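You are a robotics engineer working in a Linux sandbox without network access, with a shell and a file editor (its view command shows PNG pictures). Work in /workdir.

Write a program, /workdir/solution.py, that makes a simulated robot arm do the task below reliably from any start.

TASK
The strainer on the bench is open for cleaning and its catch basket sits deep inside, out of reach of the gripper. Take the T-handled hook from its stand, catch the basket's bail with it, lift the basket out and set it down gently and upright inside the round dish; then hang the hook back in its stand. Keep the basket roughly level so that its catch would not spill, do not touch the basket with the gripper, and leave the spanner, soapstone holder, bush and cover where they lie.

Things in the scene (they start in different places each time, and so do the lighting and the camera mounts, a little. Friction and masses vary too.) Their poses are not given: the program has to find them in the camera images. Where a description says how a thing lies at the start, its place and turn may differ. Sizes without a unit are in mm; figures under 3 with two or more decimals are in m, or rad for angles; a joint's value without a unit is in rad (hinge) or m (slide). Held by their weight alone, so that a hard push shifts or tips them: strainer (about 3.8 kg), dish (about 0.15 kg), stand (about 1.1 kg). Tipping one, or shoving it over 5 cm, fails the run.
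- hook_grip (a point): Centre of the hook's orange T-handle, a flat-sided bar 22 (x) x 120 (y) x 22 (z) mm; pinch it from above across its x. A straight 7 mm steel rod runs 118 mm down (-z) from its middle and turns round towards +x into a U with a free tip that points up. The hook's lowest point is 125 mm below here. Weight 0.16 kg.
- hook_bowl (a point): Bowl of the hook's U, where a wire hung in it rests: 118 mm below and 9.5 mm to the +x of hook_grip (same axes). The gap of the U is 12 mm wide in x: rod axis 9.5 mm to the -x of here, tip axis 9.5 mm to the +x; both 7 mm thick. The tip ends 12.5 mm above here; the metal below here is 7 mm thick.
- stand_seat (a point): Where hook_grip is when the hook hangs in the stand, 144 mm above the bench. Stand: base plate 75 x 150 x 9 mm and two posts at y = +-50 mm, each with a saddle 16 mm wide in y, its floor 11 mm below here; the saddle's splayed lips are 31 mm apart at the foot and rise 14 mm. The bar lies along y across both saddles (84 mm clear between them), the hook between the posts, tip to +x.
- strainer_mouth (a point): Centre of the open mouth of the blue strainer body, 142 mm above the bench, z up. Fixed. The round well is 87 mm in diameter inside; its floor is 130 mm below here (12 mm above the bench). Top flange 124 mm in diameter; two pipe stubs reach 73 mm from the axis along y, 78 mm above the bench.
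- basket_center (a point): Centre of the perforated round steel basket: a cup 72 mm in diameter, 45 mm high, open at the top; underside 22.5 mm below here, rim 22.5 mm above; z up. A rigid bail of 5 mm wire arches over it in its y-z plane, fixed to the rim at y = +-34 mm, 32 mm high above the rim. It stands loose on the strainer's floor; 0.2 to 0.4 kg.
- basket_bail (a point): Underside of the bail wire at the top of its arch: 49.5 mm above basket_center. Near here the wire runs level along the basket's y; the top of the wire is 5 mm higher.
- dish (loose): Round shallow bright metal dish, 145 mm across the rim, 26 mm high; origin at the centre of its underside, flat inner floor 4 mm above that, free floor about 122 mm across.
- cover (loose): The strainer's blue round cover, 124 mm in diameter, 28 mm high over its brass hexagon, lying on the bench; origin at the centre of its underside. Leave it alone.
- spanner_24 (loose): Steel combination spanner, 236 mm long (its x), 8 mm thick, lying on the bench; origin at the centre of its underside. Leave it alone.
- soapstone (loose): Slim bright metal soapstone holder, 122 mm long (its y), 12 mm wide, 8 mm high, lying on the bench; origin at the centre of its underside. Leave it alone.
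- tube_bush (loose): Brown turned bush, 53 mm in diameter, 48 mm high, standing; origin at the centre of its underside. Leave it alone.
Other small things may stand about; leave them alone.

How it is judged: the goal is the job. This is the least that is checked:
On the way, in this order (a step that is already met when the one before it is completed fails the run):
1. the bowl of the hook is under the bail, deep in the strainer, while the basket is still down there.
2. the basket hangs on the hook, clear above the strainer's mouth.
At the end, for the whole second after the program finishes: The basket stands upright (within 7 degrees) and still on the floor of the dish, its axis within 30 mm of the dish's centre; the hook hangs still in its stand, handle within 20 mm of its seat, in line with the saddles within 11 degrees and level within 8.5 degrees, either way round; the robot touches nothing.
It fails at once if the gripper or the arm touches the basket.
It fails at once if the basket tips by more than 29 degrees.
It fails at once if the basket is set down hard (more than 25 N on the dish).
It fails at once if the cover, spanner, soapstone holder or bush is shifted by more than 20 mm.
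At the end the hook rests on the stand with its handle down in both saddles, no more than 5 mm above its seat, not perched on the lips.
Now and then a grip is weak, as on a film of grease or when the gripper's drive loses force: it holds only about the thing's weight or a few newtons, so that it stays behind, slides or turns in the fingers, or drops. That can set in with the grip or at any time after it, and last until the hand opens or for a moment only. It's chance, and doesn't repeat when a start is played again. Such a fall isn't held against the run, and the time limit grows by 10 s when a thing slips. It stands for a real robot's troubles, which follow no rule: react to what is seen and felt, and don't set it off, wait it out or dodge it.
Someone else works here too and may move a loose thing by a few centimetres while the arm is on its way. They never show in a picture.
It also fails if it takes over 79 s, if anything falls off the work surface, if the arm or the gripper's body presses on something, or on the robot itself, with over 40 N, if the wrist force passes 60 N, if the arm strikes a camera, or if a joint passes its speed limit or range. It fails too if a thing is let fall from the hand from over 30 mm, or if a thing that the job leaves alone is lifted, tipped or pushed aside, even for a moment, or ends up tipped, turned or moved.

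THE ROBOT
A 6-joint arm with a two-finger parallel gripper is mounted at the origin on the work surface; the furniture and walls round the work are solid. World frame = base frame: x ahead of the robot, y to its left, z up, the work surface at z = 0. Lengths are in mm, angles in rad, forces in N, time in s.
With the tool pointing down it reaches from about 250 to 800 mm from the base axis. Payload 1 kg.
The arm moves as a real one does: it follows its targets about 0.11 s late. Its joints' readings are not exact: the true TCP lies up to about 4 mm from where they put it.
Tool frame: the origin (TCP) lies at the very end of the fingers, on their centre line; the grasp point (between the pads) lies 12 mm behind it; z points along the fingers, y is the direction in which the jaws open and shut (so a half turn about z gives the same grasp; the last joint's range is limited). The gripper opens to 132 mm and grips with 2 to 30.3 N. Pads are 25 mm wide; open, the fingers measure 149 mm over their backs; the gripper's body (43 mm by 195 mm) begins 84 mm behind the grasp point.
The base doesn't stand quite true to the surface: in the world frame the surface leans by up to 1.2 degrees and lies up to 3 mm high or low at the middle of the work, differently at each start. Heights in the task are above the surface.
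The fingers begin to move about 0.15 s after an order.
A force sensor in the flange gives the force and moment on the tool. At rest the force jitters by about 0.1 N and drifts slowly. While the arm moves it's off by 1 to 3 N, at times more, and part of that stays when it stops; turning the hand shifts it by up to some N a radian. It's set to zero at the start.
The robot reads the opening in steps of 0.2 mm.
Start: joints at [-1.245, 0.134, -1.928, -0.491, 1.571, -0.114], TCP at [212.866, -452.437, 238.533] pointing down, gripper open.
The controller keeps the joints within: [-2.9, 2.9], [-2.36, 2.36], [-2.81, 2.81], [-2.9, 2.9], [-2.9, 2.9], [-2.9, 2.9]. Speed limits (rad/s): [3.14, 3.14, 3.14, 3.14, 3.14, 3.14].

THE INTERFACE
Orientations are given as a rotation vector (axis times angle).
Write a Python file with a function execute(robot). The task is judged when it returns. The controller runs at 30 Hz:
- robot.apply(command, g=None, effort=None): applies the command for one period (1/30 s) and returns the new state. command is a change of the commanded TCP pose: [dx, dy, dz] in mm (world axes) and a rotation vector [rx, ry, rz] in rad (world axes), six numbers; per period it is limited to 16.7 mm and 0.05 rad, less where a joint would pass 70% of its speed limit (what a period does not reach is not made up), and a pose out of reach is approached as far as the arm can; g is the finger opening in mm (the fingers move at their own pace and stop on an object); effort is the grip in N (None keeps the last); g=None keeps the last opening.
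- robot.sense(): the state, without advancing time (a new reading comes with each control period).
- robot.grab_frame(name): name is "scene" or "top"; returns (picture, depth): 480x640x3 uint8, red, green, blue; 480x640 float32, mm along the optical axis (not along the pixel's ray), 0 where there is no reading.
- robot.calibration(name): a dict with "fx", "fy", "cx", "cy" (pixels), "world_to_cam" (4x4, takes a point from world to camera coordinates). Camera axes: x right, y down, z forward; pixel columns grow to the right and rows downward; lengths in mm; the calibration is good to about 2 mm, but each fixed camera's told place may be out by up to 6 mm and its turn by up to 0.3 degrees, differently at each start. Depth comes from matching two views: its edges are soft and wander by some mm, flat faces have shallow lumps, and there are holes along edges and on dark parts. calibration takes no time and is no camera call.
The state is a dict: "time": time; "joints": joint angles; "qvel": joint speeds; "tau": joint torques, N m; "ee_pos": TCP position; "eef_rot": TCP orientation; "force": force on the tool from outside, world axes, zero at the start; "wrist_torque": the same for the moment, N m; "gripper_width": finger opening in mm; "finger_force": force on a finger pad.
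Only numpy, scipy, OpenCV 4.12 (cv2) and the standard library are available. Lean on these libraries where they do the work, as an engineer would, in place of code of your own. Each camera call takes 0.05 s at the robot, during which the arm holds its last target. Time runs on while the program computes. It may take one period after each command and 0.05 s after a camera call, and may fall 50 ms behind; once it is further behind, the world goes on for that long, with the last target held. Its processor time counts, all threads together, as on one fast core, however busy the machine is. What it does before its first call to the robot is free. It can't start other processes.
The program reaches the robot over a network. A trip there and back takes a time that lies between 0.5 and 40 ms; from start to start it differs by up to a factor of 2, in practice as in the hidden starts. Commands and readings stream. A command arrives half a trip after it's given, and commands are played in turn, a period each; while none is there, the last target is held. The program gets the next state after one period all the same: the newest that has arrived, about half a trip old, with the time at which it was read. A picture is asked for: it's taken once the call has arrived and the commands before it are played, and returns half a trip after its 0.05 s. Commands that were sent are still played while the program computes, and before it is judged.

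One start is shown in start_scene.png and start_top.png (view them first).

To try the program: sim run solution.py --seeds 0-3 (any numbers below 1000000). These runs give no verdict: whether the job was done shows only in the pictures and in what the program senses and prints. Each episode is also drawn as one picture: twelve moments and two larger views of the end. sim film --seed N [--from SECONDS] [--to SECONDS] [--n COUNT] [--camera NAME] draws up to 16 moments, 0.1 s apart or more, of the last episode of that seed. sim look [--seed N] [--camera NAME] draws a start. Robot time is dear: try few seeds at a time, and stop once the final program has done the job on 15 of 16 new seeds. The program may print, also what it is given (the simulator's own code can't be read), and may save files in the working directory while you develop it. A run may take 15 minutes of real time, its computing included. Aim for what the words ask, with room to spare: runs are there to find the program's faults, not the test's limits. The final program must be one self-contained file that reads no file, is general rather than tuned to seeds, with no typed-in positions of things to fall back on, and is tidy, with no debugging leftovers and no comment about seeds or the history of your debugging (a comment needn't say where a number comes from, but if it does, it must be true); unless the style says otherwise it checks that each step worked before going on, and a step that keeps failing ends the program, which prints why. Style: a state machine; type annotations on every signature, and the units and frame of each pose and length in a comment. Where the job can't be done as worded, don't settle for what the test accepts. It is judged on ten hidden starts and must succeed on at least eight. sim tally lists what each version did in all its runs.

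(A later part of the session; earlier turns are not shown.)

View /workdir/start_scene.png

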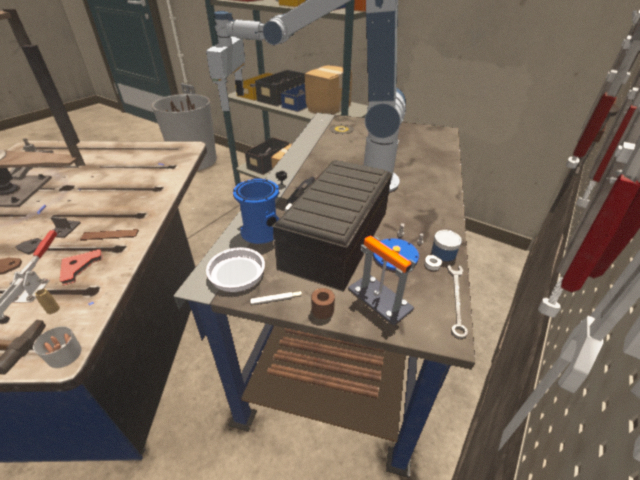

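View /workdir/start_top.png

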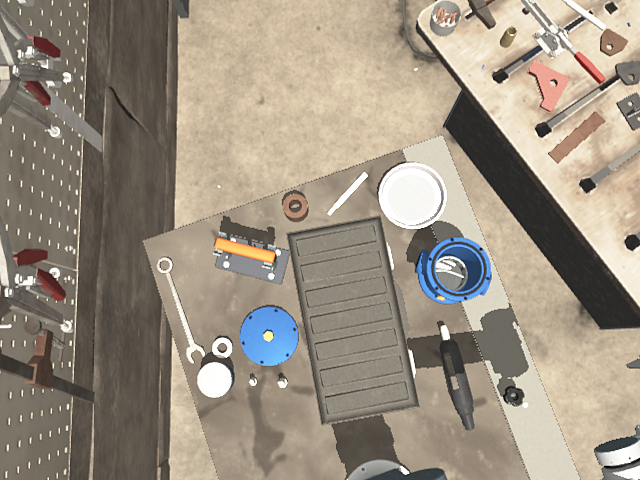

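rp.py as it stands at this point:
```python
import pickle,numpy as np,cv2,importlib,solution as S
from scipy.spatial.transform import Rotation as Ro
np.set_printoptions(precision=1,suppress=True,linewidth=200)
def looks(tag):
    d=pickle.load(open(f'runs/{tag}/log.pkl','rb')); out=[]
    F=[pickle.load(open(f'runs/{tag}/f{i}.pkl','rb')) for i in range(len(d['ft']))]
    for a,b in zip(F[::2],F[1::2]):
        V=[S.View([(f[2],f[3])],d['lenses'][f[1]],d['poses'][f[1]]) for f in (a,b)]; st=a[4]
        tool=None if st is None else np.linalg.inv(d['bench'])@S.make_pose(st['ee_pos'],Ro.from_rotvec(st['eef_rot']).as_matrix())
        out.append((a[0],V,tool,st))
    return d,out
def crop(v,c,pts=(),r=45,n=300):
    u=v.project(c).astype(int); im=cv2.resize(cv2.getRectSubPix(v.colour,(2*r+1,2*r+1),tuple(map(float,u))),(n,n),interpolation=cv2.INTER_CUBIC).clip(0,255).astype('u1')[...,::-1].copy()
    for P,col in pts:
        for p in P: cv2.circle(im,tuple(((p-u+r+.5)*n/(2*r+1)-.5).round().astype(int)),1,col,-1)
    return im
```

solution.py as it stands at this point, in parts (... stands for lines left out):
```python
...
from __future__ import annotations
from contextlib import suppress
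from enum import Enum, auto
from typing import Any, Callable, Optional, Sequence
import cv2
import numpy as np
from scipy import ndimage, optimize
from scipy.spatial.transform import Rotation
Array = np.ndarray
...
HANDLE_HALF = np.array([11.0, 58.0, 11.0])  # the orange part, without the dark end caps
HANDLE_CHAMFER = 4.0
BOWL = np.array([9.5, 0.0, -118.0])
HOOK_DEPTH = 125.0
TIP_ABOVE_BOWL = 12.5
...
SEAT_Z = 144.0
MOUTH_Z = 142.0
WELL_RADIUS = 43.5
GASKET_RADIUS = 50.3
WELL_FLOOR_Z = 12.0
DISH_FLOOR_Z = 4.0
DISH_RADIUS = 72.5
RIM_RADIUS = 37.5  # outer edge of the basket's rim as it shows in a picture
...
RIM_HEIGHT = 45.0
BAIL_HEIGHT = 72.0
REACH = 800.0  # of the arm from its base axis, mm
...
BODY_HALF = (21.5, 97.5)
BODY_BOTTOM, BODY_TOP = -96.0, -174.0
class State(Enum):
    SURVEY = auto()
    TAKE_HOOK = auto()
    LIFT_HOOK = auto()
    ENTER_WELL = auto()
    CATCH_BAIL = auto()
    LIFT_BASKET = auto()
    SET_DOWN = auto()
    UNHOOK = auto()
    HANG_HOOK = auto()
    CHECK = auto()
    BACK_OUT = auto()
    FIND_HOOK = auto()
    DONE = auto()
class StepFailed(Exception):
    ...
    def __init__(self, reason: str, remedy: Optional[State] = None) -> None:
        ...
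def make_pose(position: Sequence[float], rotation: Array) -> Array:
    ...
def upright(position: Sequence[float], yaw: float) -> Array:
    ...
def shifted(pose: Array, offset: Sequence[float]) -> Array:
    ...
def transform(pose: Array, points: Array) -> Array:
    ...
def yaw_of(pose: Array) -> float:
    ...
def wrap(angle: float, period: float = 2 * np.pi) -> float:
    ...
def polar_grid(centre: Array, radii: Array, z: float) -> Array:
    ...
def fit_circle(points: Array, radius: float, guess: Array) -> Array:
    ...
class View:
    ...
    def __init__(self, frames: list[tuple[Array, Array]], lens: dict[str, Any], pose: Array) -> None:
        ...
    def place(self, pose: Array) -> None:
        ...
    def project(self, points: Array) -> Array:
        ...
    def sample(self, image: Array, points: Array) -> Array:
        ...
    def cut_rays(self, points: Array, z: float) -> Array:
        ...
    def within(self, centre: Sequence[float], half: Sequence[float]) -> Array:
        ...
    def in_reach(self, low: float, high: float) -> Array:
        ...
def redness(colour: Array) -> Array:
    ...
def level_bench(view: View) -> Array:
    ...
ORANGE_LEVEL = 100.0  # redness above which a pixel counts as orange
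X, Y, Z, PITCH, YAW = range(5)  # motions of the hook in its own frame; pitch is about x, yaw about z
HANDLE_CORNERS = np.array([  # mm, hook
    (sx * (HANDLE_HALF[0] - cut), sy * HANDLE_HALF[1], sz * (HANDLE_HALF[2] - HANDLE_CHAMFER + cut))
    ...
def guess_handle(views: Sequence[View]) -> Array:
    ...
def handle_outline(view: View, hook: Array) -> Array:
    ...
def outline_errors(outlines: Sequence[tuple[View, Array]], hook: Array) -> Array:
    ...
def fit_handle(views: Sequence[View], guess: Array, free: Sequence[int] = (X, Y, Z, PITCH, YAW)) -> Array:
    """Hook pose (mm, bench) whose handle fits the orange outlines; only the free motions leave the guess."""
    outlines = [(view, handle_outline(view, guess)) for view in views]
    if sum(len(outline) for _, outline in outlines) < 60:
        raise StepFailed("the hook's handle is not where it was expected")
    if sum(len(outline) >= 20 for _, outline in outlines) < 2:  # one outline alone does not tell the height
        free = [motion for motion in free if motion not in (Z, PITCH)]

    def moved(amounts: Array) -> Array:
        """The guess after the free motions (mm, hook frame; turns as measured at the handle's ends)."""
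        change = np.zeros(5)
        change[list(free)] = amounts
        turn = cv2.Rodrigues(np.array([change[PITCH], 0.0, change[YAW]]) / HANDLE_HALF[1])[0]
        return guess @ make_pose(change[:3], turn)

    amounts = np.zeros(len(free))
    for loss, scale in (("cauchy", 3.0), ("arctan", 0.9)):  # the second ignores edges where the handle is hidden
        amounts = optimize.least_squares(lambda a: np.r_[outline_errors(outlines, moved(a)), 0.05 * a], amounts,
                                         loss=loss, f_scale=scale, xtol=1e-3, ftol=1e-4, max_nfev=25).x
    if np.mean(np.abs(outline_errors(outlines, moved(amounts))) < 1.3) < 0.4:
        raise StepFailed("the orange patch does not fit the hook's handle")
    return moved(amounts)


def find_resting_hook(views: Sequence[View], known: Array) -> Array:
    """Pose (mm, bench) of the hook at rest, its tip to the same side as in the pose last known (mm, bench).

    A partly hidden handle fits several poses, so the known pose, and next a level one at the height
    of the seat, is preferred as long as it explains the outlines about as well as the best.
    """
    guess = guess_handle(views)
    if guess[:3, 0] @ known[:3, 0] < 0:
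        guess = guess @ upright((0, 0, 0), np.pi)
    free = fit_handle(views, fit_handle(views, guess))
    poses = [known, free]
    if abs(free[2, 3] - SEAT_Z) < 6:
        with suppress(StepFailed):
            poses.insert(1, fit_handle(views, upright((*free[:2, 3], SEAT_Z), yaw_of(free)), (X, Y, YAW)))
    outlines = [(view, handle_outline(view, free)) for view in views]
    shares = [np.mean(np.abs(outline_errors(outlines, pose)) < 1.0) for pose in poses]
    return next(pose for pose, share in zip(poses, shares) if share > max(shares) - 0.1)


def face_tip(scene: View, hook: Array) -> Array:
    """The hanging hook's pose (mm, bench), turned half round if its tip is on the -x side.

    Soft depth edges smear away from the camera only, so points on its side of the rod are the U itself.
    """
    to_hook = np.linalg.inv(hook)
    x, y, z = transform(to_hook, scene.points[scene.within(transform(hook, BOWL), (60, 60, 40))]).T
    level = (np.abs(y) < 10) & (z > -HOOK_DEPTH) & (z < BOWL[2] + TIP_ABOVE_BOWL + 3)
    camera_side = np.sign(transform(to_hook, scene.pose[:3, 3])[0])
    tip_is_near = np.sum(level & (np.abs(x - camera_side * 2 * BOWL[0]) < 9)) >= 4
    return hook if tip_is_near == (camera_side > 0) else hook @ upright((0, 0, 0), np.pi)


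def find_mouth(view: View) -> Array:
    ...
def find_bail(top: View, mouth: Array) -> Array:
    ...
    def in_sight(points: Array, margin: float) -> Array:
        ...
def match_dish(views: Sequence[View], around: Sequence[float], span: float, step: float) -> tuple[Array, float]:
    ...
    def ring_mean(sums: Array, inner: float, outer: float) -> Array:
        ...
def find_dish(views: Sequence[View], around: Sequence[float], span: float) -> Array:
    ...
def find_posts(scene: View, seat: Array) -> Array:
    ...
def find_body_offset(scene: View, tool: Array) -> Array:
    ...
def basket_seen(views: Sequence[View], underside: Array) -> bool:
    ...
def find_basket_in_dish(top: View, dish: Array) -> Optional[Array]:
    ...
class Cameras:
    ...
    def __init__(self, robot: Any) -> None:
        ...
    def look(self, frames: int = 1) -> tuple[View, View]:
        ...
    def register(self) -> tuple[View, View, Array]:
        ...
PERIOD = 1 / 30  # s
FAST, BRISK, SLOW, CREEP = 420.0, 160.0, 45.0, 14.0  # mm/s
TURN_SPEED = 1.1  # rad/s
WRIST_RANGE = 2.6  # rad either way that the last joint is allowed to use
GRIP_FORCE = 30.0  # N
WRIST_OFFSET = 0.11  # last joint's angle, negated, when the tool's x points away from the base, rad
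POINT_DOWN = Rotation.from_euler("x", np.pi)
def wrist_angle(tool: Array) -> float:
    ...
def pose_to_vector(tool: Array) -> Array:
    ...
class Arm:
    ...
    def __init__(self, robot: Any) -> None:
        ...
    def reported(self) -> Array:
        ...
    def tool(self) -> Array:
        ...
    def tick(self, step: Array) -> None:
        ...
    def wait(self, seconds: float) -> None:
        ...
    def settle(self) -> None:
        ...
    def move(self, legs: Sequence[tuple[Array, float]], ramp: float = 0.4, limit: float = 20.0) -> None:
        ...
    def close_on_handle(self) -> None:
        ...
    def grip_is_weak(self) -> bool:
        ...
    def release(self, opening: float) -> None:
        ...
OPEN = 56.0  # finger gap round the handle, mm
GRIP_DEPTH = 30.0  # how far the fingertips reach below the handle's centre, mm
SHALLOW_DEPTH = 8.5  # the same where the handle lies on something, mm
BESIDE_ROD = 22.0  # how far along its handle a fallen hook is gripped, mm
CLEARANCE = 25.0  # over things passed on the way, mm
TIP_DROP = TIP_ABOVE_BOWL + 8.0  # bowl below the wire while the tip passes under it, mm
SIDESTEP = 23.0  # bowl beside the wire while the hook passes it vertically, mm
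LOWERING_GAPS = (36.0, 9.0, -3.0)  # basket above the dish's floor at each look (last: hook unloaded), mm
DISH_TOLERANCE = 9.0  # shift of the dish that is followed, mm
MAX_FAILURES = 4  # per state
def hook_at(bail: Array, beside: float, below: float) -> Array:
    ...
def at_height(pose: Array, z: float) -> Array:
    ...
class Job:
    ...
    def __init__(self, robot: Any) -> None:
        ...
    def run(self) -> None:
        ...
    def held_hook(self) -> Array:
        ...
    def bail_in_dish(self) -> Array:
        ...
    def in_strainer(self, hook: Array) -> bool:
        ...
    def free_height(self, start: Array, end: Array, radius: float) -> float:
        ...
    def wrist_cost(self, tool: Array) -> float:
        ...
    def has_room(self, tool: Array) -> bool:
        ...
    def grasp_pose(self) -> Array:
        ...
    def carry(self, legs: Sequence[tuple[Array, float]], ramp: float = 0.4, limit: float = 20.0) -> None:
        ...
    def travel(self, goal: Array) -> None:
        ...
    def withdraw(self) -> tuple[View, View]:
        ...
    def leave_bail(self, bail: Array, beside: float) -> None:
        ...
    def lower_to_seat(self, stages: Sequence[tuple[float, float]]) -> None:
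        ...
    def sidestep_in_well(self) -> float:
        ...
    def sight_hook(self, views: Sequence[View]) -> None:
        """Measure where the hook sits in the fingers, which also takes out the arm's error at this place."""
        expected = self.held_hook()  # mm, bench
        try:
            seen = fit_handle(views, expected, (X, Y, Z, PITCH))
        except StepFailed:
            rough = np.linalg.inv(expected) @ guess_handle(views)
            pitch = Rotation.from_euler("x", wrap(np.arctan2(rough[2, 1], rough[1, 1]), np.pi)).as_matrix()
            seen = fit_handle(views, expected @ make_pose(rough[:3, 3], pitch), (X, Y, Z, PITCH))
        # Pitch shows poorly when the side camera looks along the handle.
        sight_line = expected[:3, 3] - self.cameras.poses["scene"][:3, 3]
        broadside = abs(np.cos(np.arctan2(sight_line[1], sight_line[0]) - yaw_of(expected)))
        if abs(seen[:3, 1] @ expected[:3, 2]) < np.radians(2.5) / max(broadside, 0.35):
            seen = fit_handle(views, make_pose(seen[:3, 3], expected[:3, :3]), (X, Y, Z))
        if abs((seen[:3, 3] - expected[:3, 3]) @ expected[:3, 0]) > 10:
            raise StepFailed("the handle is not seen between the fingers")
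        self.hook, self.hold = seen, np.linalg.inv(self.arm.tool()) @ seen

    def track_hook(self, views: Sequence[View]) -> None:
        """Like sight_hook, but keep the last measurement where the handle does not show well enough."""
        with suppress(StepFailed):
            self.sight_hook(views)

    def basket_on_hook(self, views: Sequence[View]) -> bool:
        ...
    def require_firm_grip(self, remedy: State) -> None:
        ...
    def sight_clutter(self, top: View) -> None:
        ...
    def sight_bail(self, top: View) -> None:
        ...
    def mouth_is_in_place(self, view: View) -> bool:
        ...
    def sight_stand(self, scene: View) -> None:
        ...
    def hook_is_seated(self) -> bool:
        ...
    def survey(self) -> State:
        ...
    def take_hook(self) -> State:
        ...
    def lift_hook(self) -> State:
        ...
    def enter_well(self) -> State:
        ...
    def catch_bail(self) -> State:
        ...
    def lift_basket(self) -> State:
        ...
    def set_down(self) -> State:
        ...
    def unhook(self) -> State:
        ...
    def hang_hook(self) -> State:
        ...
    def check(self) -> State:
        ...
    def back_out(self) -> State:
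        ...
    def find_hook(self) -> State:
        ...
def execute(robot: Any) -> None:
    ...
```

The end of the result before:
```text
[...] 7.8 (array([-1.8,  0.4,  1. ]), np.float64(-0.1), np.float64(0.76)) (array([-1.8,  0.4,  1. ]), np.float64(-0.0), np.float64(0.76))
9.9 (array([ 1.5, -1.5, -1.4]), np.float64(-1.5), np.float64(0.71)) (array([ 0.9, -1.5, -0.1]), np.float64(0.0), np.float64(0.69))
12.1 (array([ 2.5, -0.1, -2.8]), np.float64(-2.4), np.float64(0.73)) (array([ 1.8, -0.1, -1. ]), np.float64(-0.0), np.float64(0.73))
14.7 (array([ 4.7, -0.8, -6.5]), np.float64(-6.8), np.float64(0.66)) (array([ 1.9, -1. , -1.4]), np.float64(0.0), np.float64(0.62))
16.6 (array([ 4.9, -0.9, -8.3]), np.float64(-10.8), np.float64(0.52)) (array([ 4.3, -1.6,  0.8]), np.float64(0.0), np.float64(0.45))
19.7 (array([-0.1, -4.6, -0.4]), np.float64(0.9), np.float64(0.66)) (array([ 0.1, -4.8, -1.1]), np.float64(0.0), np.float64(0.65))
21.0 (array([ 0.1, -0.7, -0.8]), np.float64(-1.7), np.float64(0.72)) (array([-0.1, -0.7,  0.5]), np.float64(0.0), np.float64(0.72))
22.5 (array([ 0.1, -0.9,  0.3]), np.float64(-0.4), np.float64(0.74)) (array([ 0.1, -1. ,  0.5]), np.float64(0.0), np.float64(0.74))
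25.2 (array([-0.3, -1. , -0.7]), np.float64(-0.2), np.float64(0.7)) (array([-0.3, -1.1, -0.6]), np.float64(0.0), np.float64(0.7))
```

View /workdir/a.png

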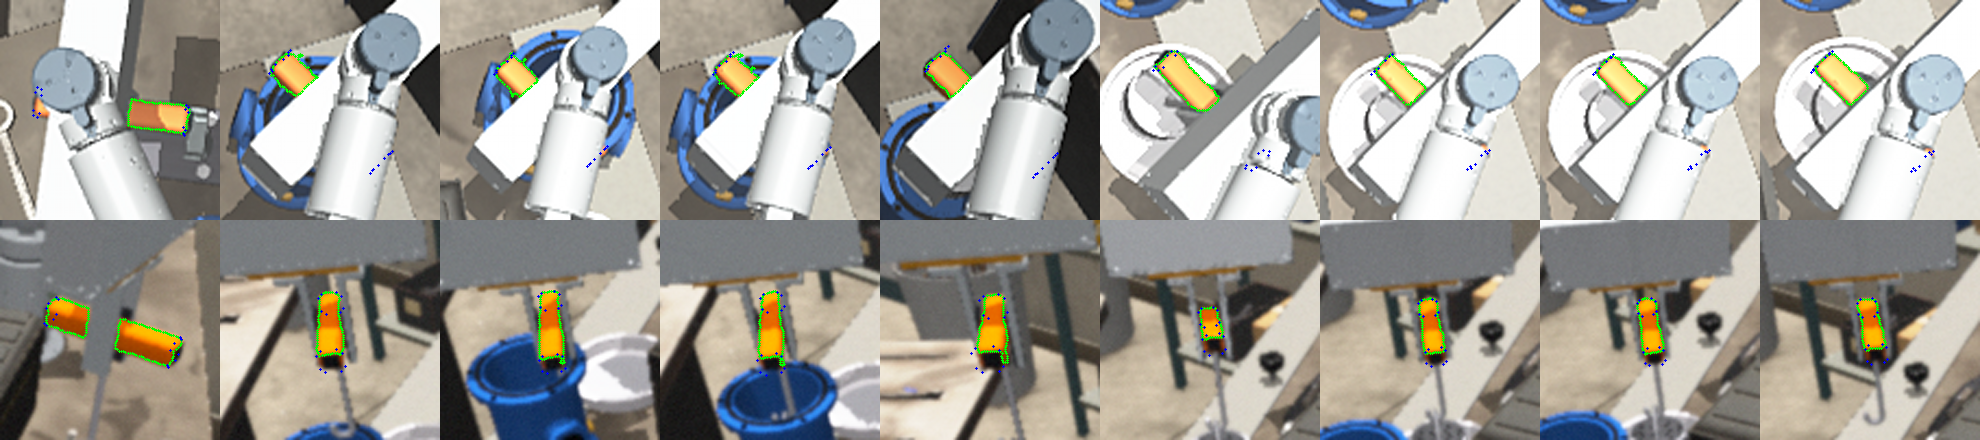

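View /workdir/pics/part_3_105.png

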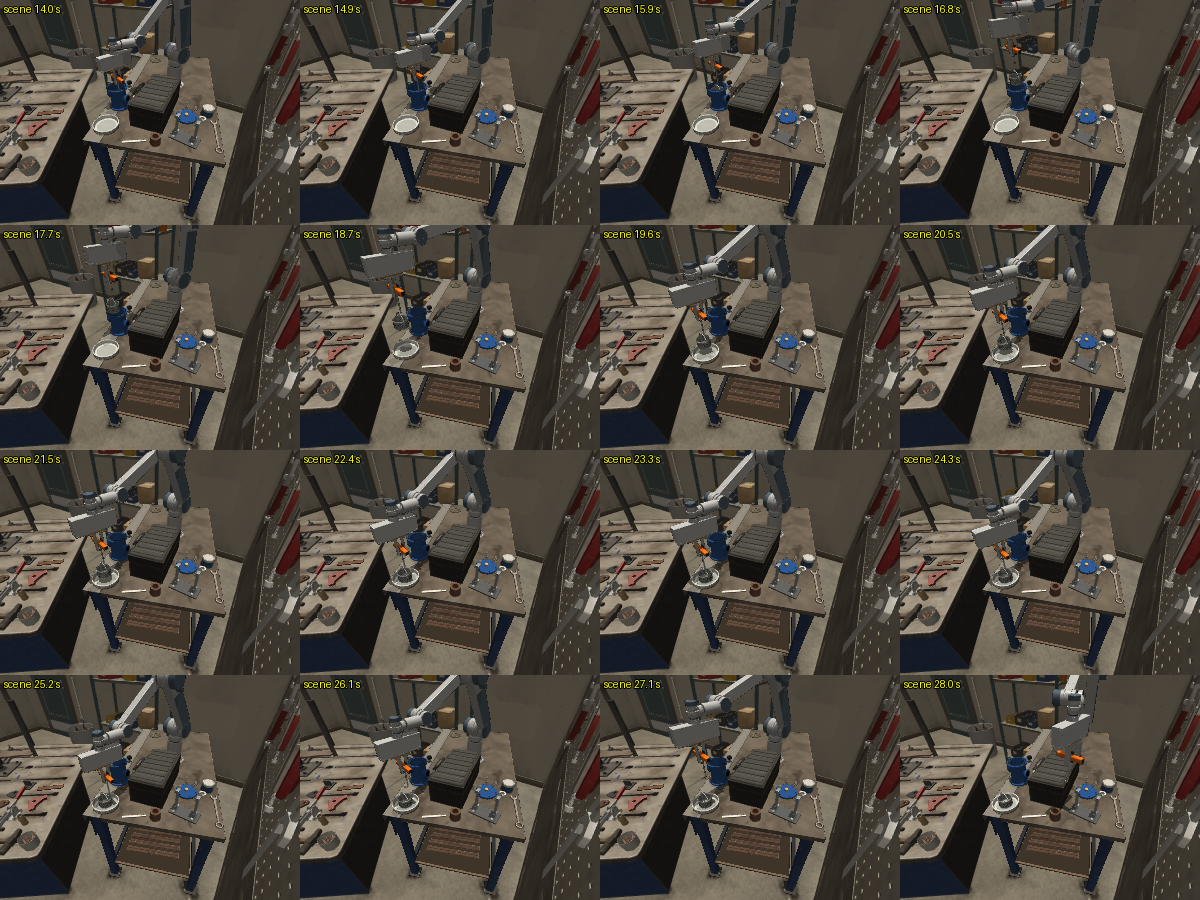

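```bash
cd /workdir; python3 - <<'E'
s=open('solution.py').read()
def rep(a,b):
    global s
    assert s.count(a)==1,(s.count(a),a); s=s.replace(a,b)
def between(a,b,new):
    global s
    i=s.index(a); j=s.index(b,i); s=s[:i]+new+s[j:]
between("def find_resting_hook(","def face_tip(",'''def plainest_fit(views: Sequence[View], poses: Sequence[Array]) -> Array:
    """The first of some hook poses (mm, bench) that explains the outlines about as well as the best.

    A handle that is partly hidden or seen end-on fits several poses, so the likelier ones go first.
    """
    outlines = [(view, handle_outline(view, poses[-1])) for view in views]
    shares = [np.mean(np.abs(outline_errors(outlines, pose)) < 1.0) for pose in poses]
    return next((pose for pose, share in zip(poses, shares) if share > max(shares) - 0.11), poses[-1])


def find_resting_hook(views: Sequence[View], known: Array) -> Array:
    """Pose (mm, bench) of the hook at rest, its tip to the same side as in the pose last known (mm, bench)."""
    guess = guess_handle(views)
    if guess[:3, 0] @ known[:3, 0] < 0:
        guess = guess @ upright((0, 0, 0), np.pi)
    free = fit_handle(views, fit_handle(views, guess))
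    poses = [known]
    if abs(free[2, 3] - SEAT_Z) < 6:
        with suppress(StepFailed):
            poses.append(fit_handle(views, upright((*free[:2, 3], SEAT_Z), yaw_of(free)), (X, Y, YAW)))
    return plainest_fit(views, poses + [free])


def find_held_hook(views: Sequence[View], expected: Array) -> Array:
    """Pose (mm, bench) of the hook in the fingers, which may have slid or turned from the expected one."""
    try:
        free = fit_handle(views, expected, (X, Y, Z, PITCH))
    except StepFailed:
        rough = np.linalg.inv(expected) @ guess_handle(views)  # mm, hook
        pitch = Rotation.from_euler("x", wrap(np.arctan2(rough[2, 1], rough[1, 1]), np.pi)).as_matrix()
        free = fit_handle(views, expected @ make_pose(rough[:3, 3], pitch), (X, Y, Z, PITCH))
    poses = []
    with suppress(StepFailed):
        poses.append(fit_handle(views, expected, (X, Y, Z)))
    seen = plainest_fit(views, poses + [free])
    if abs((seen[:3, 3] - expected[:3, 3]) @ expected[:3, 0]) > 10:
        raise StepFailed("the handle is not seen between the fingers")
    return seen


''')
between("        expected = self.held_hook()  # mm, bench","    def track_hook(",'''        self.hook = find_held_hook(views, self.held_hook())
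        self.hold = np.linalg.inv(self.arm.tool()) @ self.hook

''')
open('solution.py','w').write(s)
E
cat > t13.py <<'E'
from rp import *
M=np.array([[0,-1,0],[-1,0,0],[0,0,-1.]])
res={k:[] for k in ('none','p5','p10','p25','z15')}
for tag,depth in (('35203',20),('98753',20),('23942',20),('25964',20),('26579',20),('31086',20),('3670_20',30),('12834_11',30)):
    d,Ls=looks(tag)
    for t,V,tool,st in Ls[1:]:
        if st['gripper_width']>30: continue
        g=tool@S.make_pose((0,0,-depth),M)
        for k,(p,z) in zip(res,((0,0),(5,0),(-10,0),(25,0),(0,15))):
            try: e=np.linalg.inv(g)@S.find_held_hook(V,g@S.make_pose((0,0,z),Ro.from_euler('x',p,degrees=True).as_matrix()))
            except S.StepFailed: res[k].append([np.nan]*4); continue
            res[k].append(np.r_[e[:3,3],np.degrees(np.arcsin(e[2,1]))])
for k,v in res.items():
    v=np.array(v); print(k,len(v),'fail',np.isnan(v[:,0]).sum(),'pitch err>3:',(abs(v[:,3])>3).sum(),'max',np.nanmax(abs(v),0), 'z err>5', (abs(v[:,2])>5).sum())
E
OMP_NUM_THREADS=1 python3 t13.py; awk 'length>120{print NR}' solution.py
```

```text
none 63 fail 0 pitch err>3: 0 max [4.7 4.8 3.4 0. ] z err>5 0
p5 63 fail 0 pitch err>3: 31 max [4.6 5.2 5.7 5. ] z err>5 7
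p10 63 fail 0 pitch err>3: 21 max [ 5.5  4.7  8.1 10. ] z err>5 8
p25 63 fail 0 pitch err>3: 12 max [ 4.9  4.7 10.3 25. ] z err>5 8
z15 63 fail 0 pitch err>3: 1 max [ 4.7  4.6 17.6  8.9] z err>5 7
```

```bash
cd /workdir; cp solution.py keep.py; for v in '(("cauchy", 8.0), ("cauchy", 2.0), ("arctan", 0.9))' '(("soft_l1", 2.0), ("cauchy", 2.0), ("arctan", 0.9))'; do cp keep.py solution.py; python3 - "$v" <<'E'
import sys
s=open('solution.py').read(); s=s.replace('(("cauchy", 3.0), ("arctan", 0.9))',sys.argv[1]); open('solution.py','w').write(s)
E
echo $v; OMP_NUM_THREADS=1 python3 t13.py; done; cp keep.py solution.py
```

```text
(("cauchy", 8.0), ("cauchy", 2.0), ("arctan", 0.9))
none 63 fail 0 pitch err>3: 0 max [4.7 4.8 3.4 0. ] z err>5 0
p5 63 fail 0 pitch err>3: 31 max [4.6 5.2 5.7 5. ] z err>5 7
p10 63 fail 0 pitch err>3: 21 max [ 5.5  4.7  8.1 10. ] z err>5 8
p25 63 fail 0 pitch err>3: 12 max [ 4.9  4.7 10.3 25. ] z err>5 8
z15 63 fail 0 pitch err>3: 2 max [ 4.7  4.6 17.6  8.9] z err>5 7
(("soft_l1", 2.0), ("cauchy", 2.0), ("arctan", 0.9))
none 63 fail 0 pitch err>3: 0 max [4.7 4.8 3.4 0. ] z err>5 0
p5 63 fail 0 pitch err>3: 31 max [4.6 5.2 5.7 5. ] z err>5 7
p10 63 fail 0 pitch err>3: 21 max [ 5.5  4.7  8.1 10. ] z err>5 8
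p25 63 fail 0 pitch err>3: 12 max [ 4.9  4.7 10.3 25. ] z err>5 8
z15 63 fail 0 pitch err>3: 2 max [ 4.7  4.6 17.6  8.9] z err>5 7
```

```bash
cd /workdir; md5sum solution.py; sim run solution.py --seeds 200-207 | grep -v drawn
```

```text
f106c7096a8cec6adc34471a99429fab  solution.py
seed 200: ran (35.93 s, 0.2 s of it while the program computed)
  peaks (forces smoothed over 0.04 s; joint_speed as a share of its limit): {'wrist_N': 4.51, 'joint_speed': 0.56}
  printed:
    34.4 s: the basket is in the dish and the hook in its stand.
seed 201: ran (35.61 s, 0.28 s of it while the program computed)
  peaks (forces smoothed over 0.04 s; joint_speed as a share of its limit): {'wrist_N': 4.39, 'joint_speed': 0.54}
  printed:
    34.0 s: the basket is in the dish and the hook in its stand.
seed 202: ran (36.47 s, 0.23 s of it while the program computed)
  peaks (forces smoothed over 0.04 s; joint_speed as a share of its limit): {'wrist_N': 5.04, 'joint_speed': 0.54}
  printed:
    35.0 s: the basket is in the dish and the hook in its stand.
seed 203: ran (38.81 s, 0.19 s of it while the program computed)
  peaks (forces smoothed over 0.04 s; joint_speed as a share of its limit): {'wrist_N': 5.48, 'joint_speed': 0.54}; upsets: ['dish was moved 23 mm at 20.6 s']
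  printed:
    21.1 s, SET_DOWN: the dish has moved.
    37.3 s: the basket is in the dish and the hook in its stand.
seed 204: ran (36.51 s, 0.19 s of it while the program computed)
  peaks (forces smoothed over 0.04 s; joint_speed as a share of its limit): {'wrist_N': 5.01, 'joint_speed': 0.51}
  printed:
    35.0 s: the basket is in the dish and the hook in its stand.
seed 205: ran (37.46 s, 0.23 s of it while the program computed)
  peaks (forces smoothed over 0.04 s; joint_speed as a share of its limit): {'wrist_N': 5.16, 'joint_speed': 0.54}; upsets: ['dish was moved 21 mm at 13.4 s']
  printed:
    20.1 s, SET_DOWN: the dish has moved.
    36.0 s: the basket is in the dish and the hook in its stand.
seed 206: ran (39.84 s, 0.22 s of it while the program computed)
  peaks (forces smoothed over 0.04 s; joint_speed as a share of its limit): {'wrist_N': 5.34, 'joint_speed': 0.53}; upsets: ['dish was moved 22 mm at 21.1 s']
  printed:
    21.8 s, SET_DOWN: the dish has moved.
    38.3 s: the basket is in the dish and the hook in its stand.
seed 207: ran (37.34 s, 0.26 s of it while the program computed)
  peaks (forces smoothed over 0.04 s; joint_speed as a share of its limit): {'wrist_N': 4.56, 'joint_speed': 0.54}; upsets: ['dish was moved 16 mm at 10.9 s']
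  printed:
    19.9 s, SET_DOWN: the dish has moved.
    35.8 s: the basket is in the dish and the hook in its stand.
8 run
```

```bash
cd /workdir; sim run solution.py --seeds 208-215 | grep -v drawn; python3 - <<'E'
import cv2,numpy as np,glob
t=[cv2.imread(glob.glob(f'pics/film_*_{k}.png')[0])[675:] for k in range(200,216)]
for name,sl in (('a',np.s_[100:330,130:490]),('b',np.s_[140:370,720:1080])):
    cv2.imwrite(name+'.png',np.vstack([np.hstack([cv2.resize(x[sl],None,fx=1.35,fy=1.35) for x in t[i:i+4]]) for i in range(0,16,4)]))
E
sim tally | tail -12; md5sum solution.py; grep -n -i -e seed -e 'print(' -e 'open(' solution.py
```

View /workdir/a.png

View /workdir/b.png

```text
seed 208: ran (36.08 s, 0.17 s of it while the program computed)
  peaks (forces smoothed over 0.04 s; joint_speed as a share of its limit): {'wrist_N': 5.09, 'joint_speed': 0.51}
  printed:
    34.6 s: the basket is in the dish and the hook in its stand.
seed 209: ran (36.78 s, 0.2 s of it while the program computed)
  peaks (forces smoothed over 0.04 s; joint_speed as a share of its limit): {'wrist_N': 4.02, 'joint_speed': 0.5}
  printed:
    35.3 s: the basket is in the dish and the hook in its stand.
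seed 210: ran (37.9 s, 0.13 s of it while the program computed)
  peaks (forces smoothed over 0.04 s; joint_speed as a share of its limit): {'wrist_N': 4.38, 'joint_speed': 0.53}; upsets: ['dish was moved 23 mm at 12.2 s']
  printed:
    20.3 s, SET_DOWN: the dish has moved.
    36.4 s: the basket is in the dish and the hook in its stand.
seed 211: ran (37.81 s, 0.2 s of it while the program computed)
  peaks (forces smoothed over 0.04 s; joint_speed as a share of its limit): {'wrist_N': 5.16, 'joint_speed': 0.54}; upsets: ['dish was moved 22 mm at 19.8 s']
  printed:
    20.2 s, SET_DOWN: the dish has moved.
    36.2 s: the basket is in the dish and the hook in its stand.
seed 212: ran (36.03 s, 0.23 s of it while the program computed)
  peaks (forces smoothed over 0.04 s; joint_speed as a share of its limit): {'wrist_N': 5.05, 'joint_speed': 0.54}
  printed:
    34.5 s: the basket is in the dish and the hook in its stand.
seed 213: ran (36.36 s, 0.26 s of it while the program computed)
  peaks (forces smoothed over 0.04 s; joint_speed as a share of its limit): {'wrist_N': 5.22, 'joint_speed': 0.53}
  printed:
    34.8 s: the basket is in the dish and the hook in its stand.
seed 214: ran (37.84 s, 0.23 s of it while the program computed)
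  peaks (forces smoothed over 0.04 s; joint_speed as a share of its limit): {'wrist_N': 4.14, 'joint_speed': 0.57}; upsets: ['dish was moved 24 mm at 13.3 s']
  printed:
    20.2 s, SET_DOWN: the dish has moved.
    36.3 s: the basket is in the dish and the hook in its stand.
seed 215: ran (36.22 s, 0.16 s of it while the program computed)
  peaks (forces smoothed over 0.04 s; joint_speed as a share of its limit): {'wrist_N': 5.32, 'joint_speed': 0.54}
  printed:
    34.7 s: the basket is in the dish and the hook in its stand.
8 run
version 1, grab.py: 6 runs, on seeds 0-5; peak wrist force 0 N, highest fall 0 mm, largest shift of a thing to be left alone 0 mm
version 2, g2.py: 1 runs, on seeds 0; peak wrist force 1 N, highest fall 0 mm, largest shift of a thing to be left alone 0 mm
version 3, g2.py: 1 runs, on seeds 0; peak wrist force 1 N, highest fall 0 mm, largest shift of a thing to be left alone 0 mm
version 4, dev.py: 7 runs, on seeds 0-6; peak wrist force 6 N, highest fall 1 mm, largest shift of a thing to be left alone 0 mm
version 5, dev.py: 3 runs, on seeds 7-9; peak wrist force 8 N, highest fall 69 mm, largest shift of a thing to be left alone 0 mm
version 6, dev.py: 10 runs, on seeds 9-14,113; peak wrist force 6 N, highest fall 552 mm, largest shift of a thing to be left alone 0 mm
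version 7, dev2.py: 1 runs, on seeds 15; peak wrist force 5 N, highest fall 76 mm, largest shift of a thing to be left alone 0 mm
version 8, rev.py: 2 runs, on seeds 1-2; peak wrist force 2 N, highest fall 1 mm, largest shift of a thing to be left alone 0 mm
version 9, solution.py: 16 runs, on seeds 100-115; peak wrist force 6 N, highest fall 1 mm, largest shift of a thing to be left alone 0 mm
version 10, solution.py as it stands: 16 runs, on seeds 200-215; peak wrist force 6 N, highest fall 1 mm, largest shift of a thing to be left alone 0 mm
f106c7096a8cec6adc34471a99429fab  solution.py
707:                print(f"{self.arm.state['time']:.1f} s, {state.name}: {failure}.")
709:                    print(f"Giving up: {state.name} failed {MAX_FAILURES} times.")
712:        print(f"{self.arm.state['time']:.1f} s: the basket is in the dish and the hook in its stand.")
```

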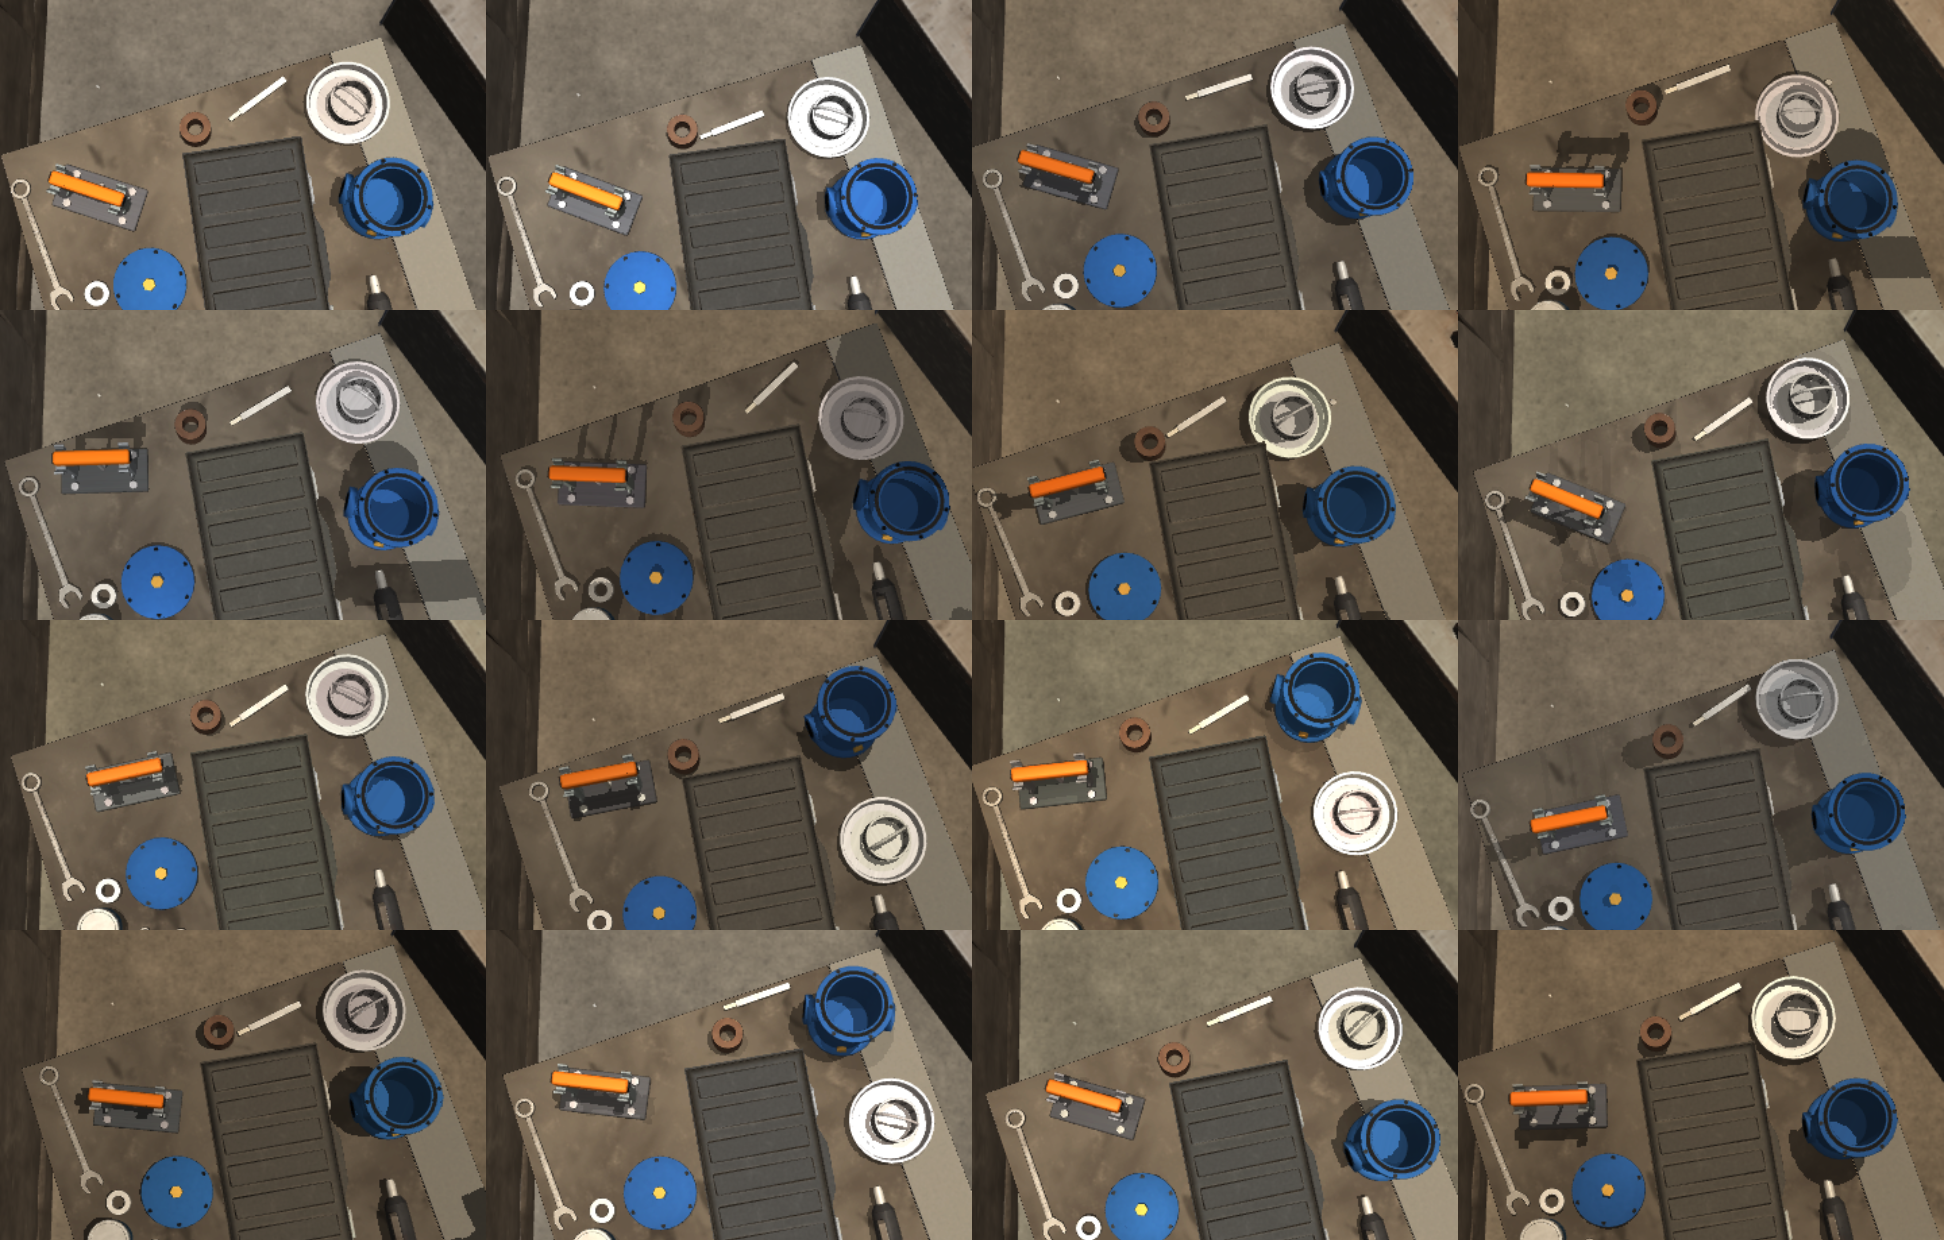

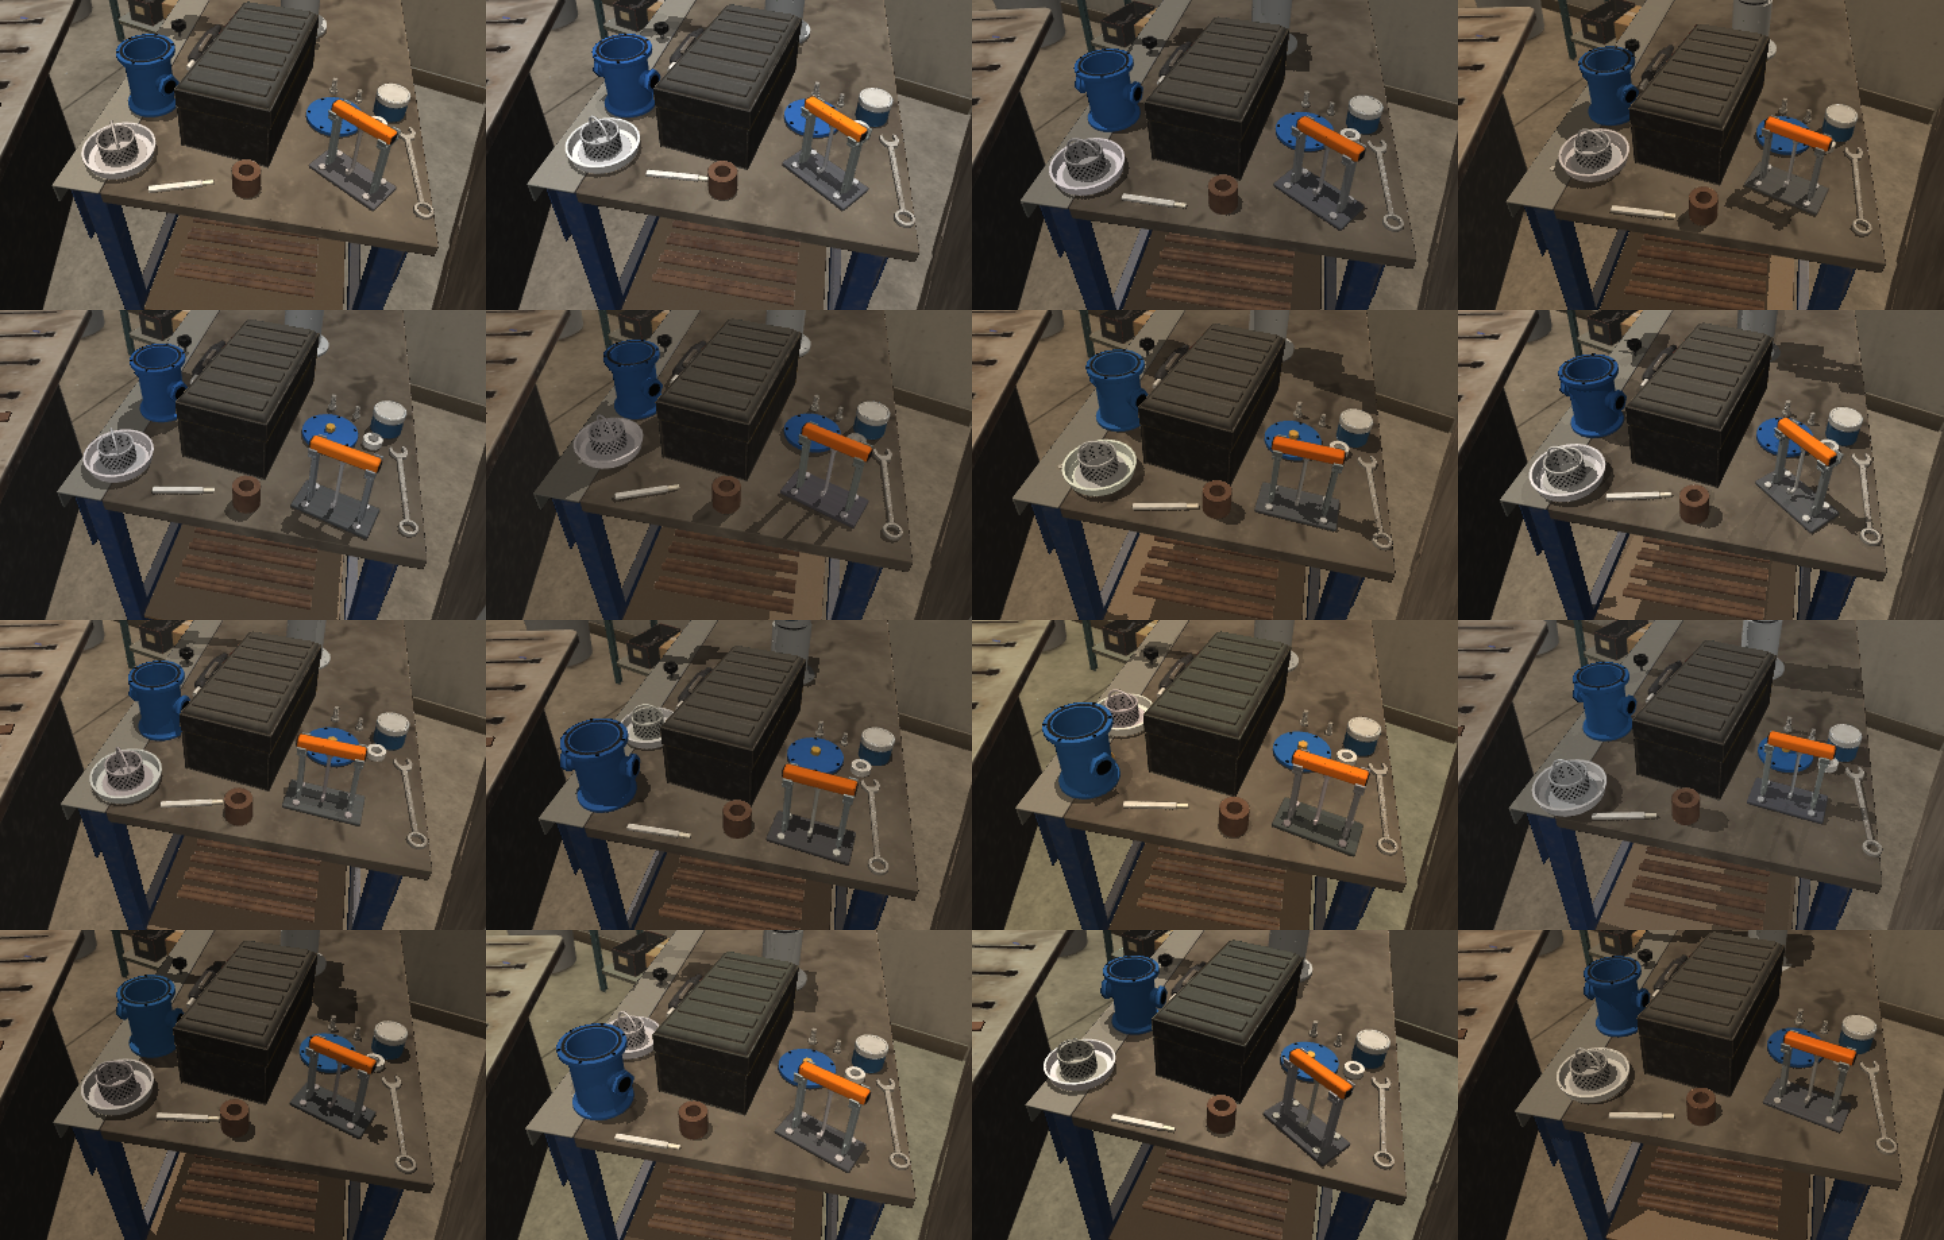

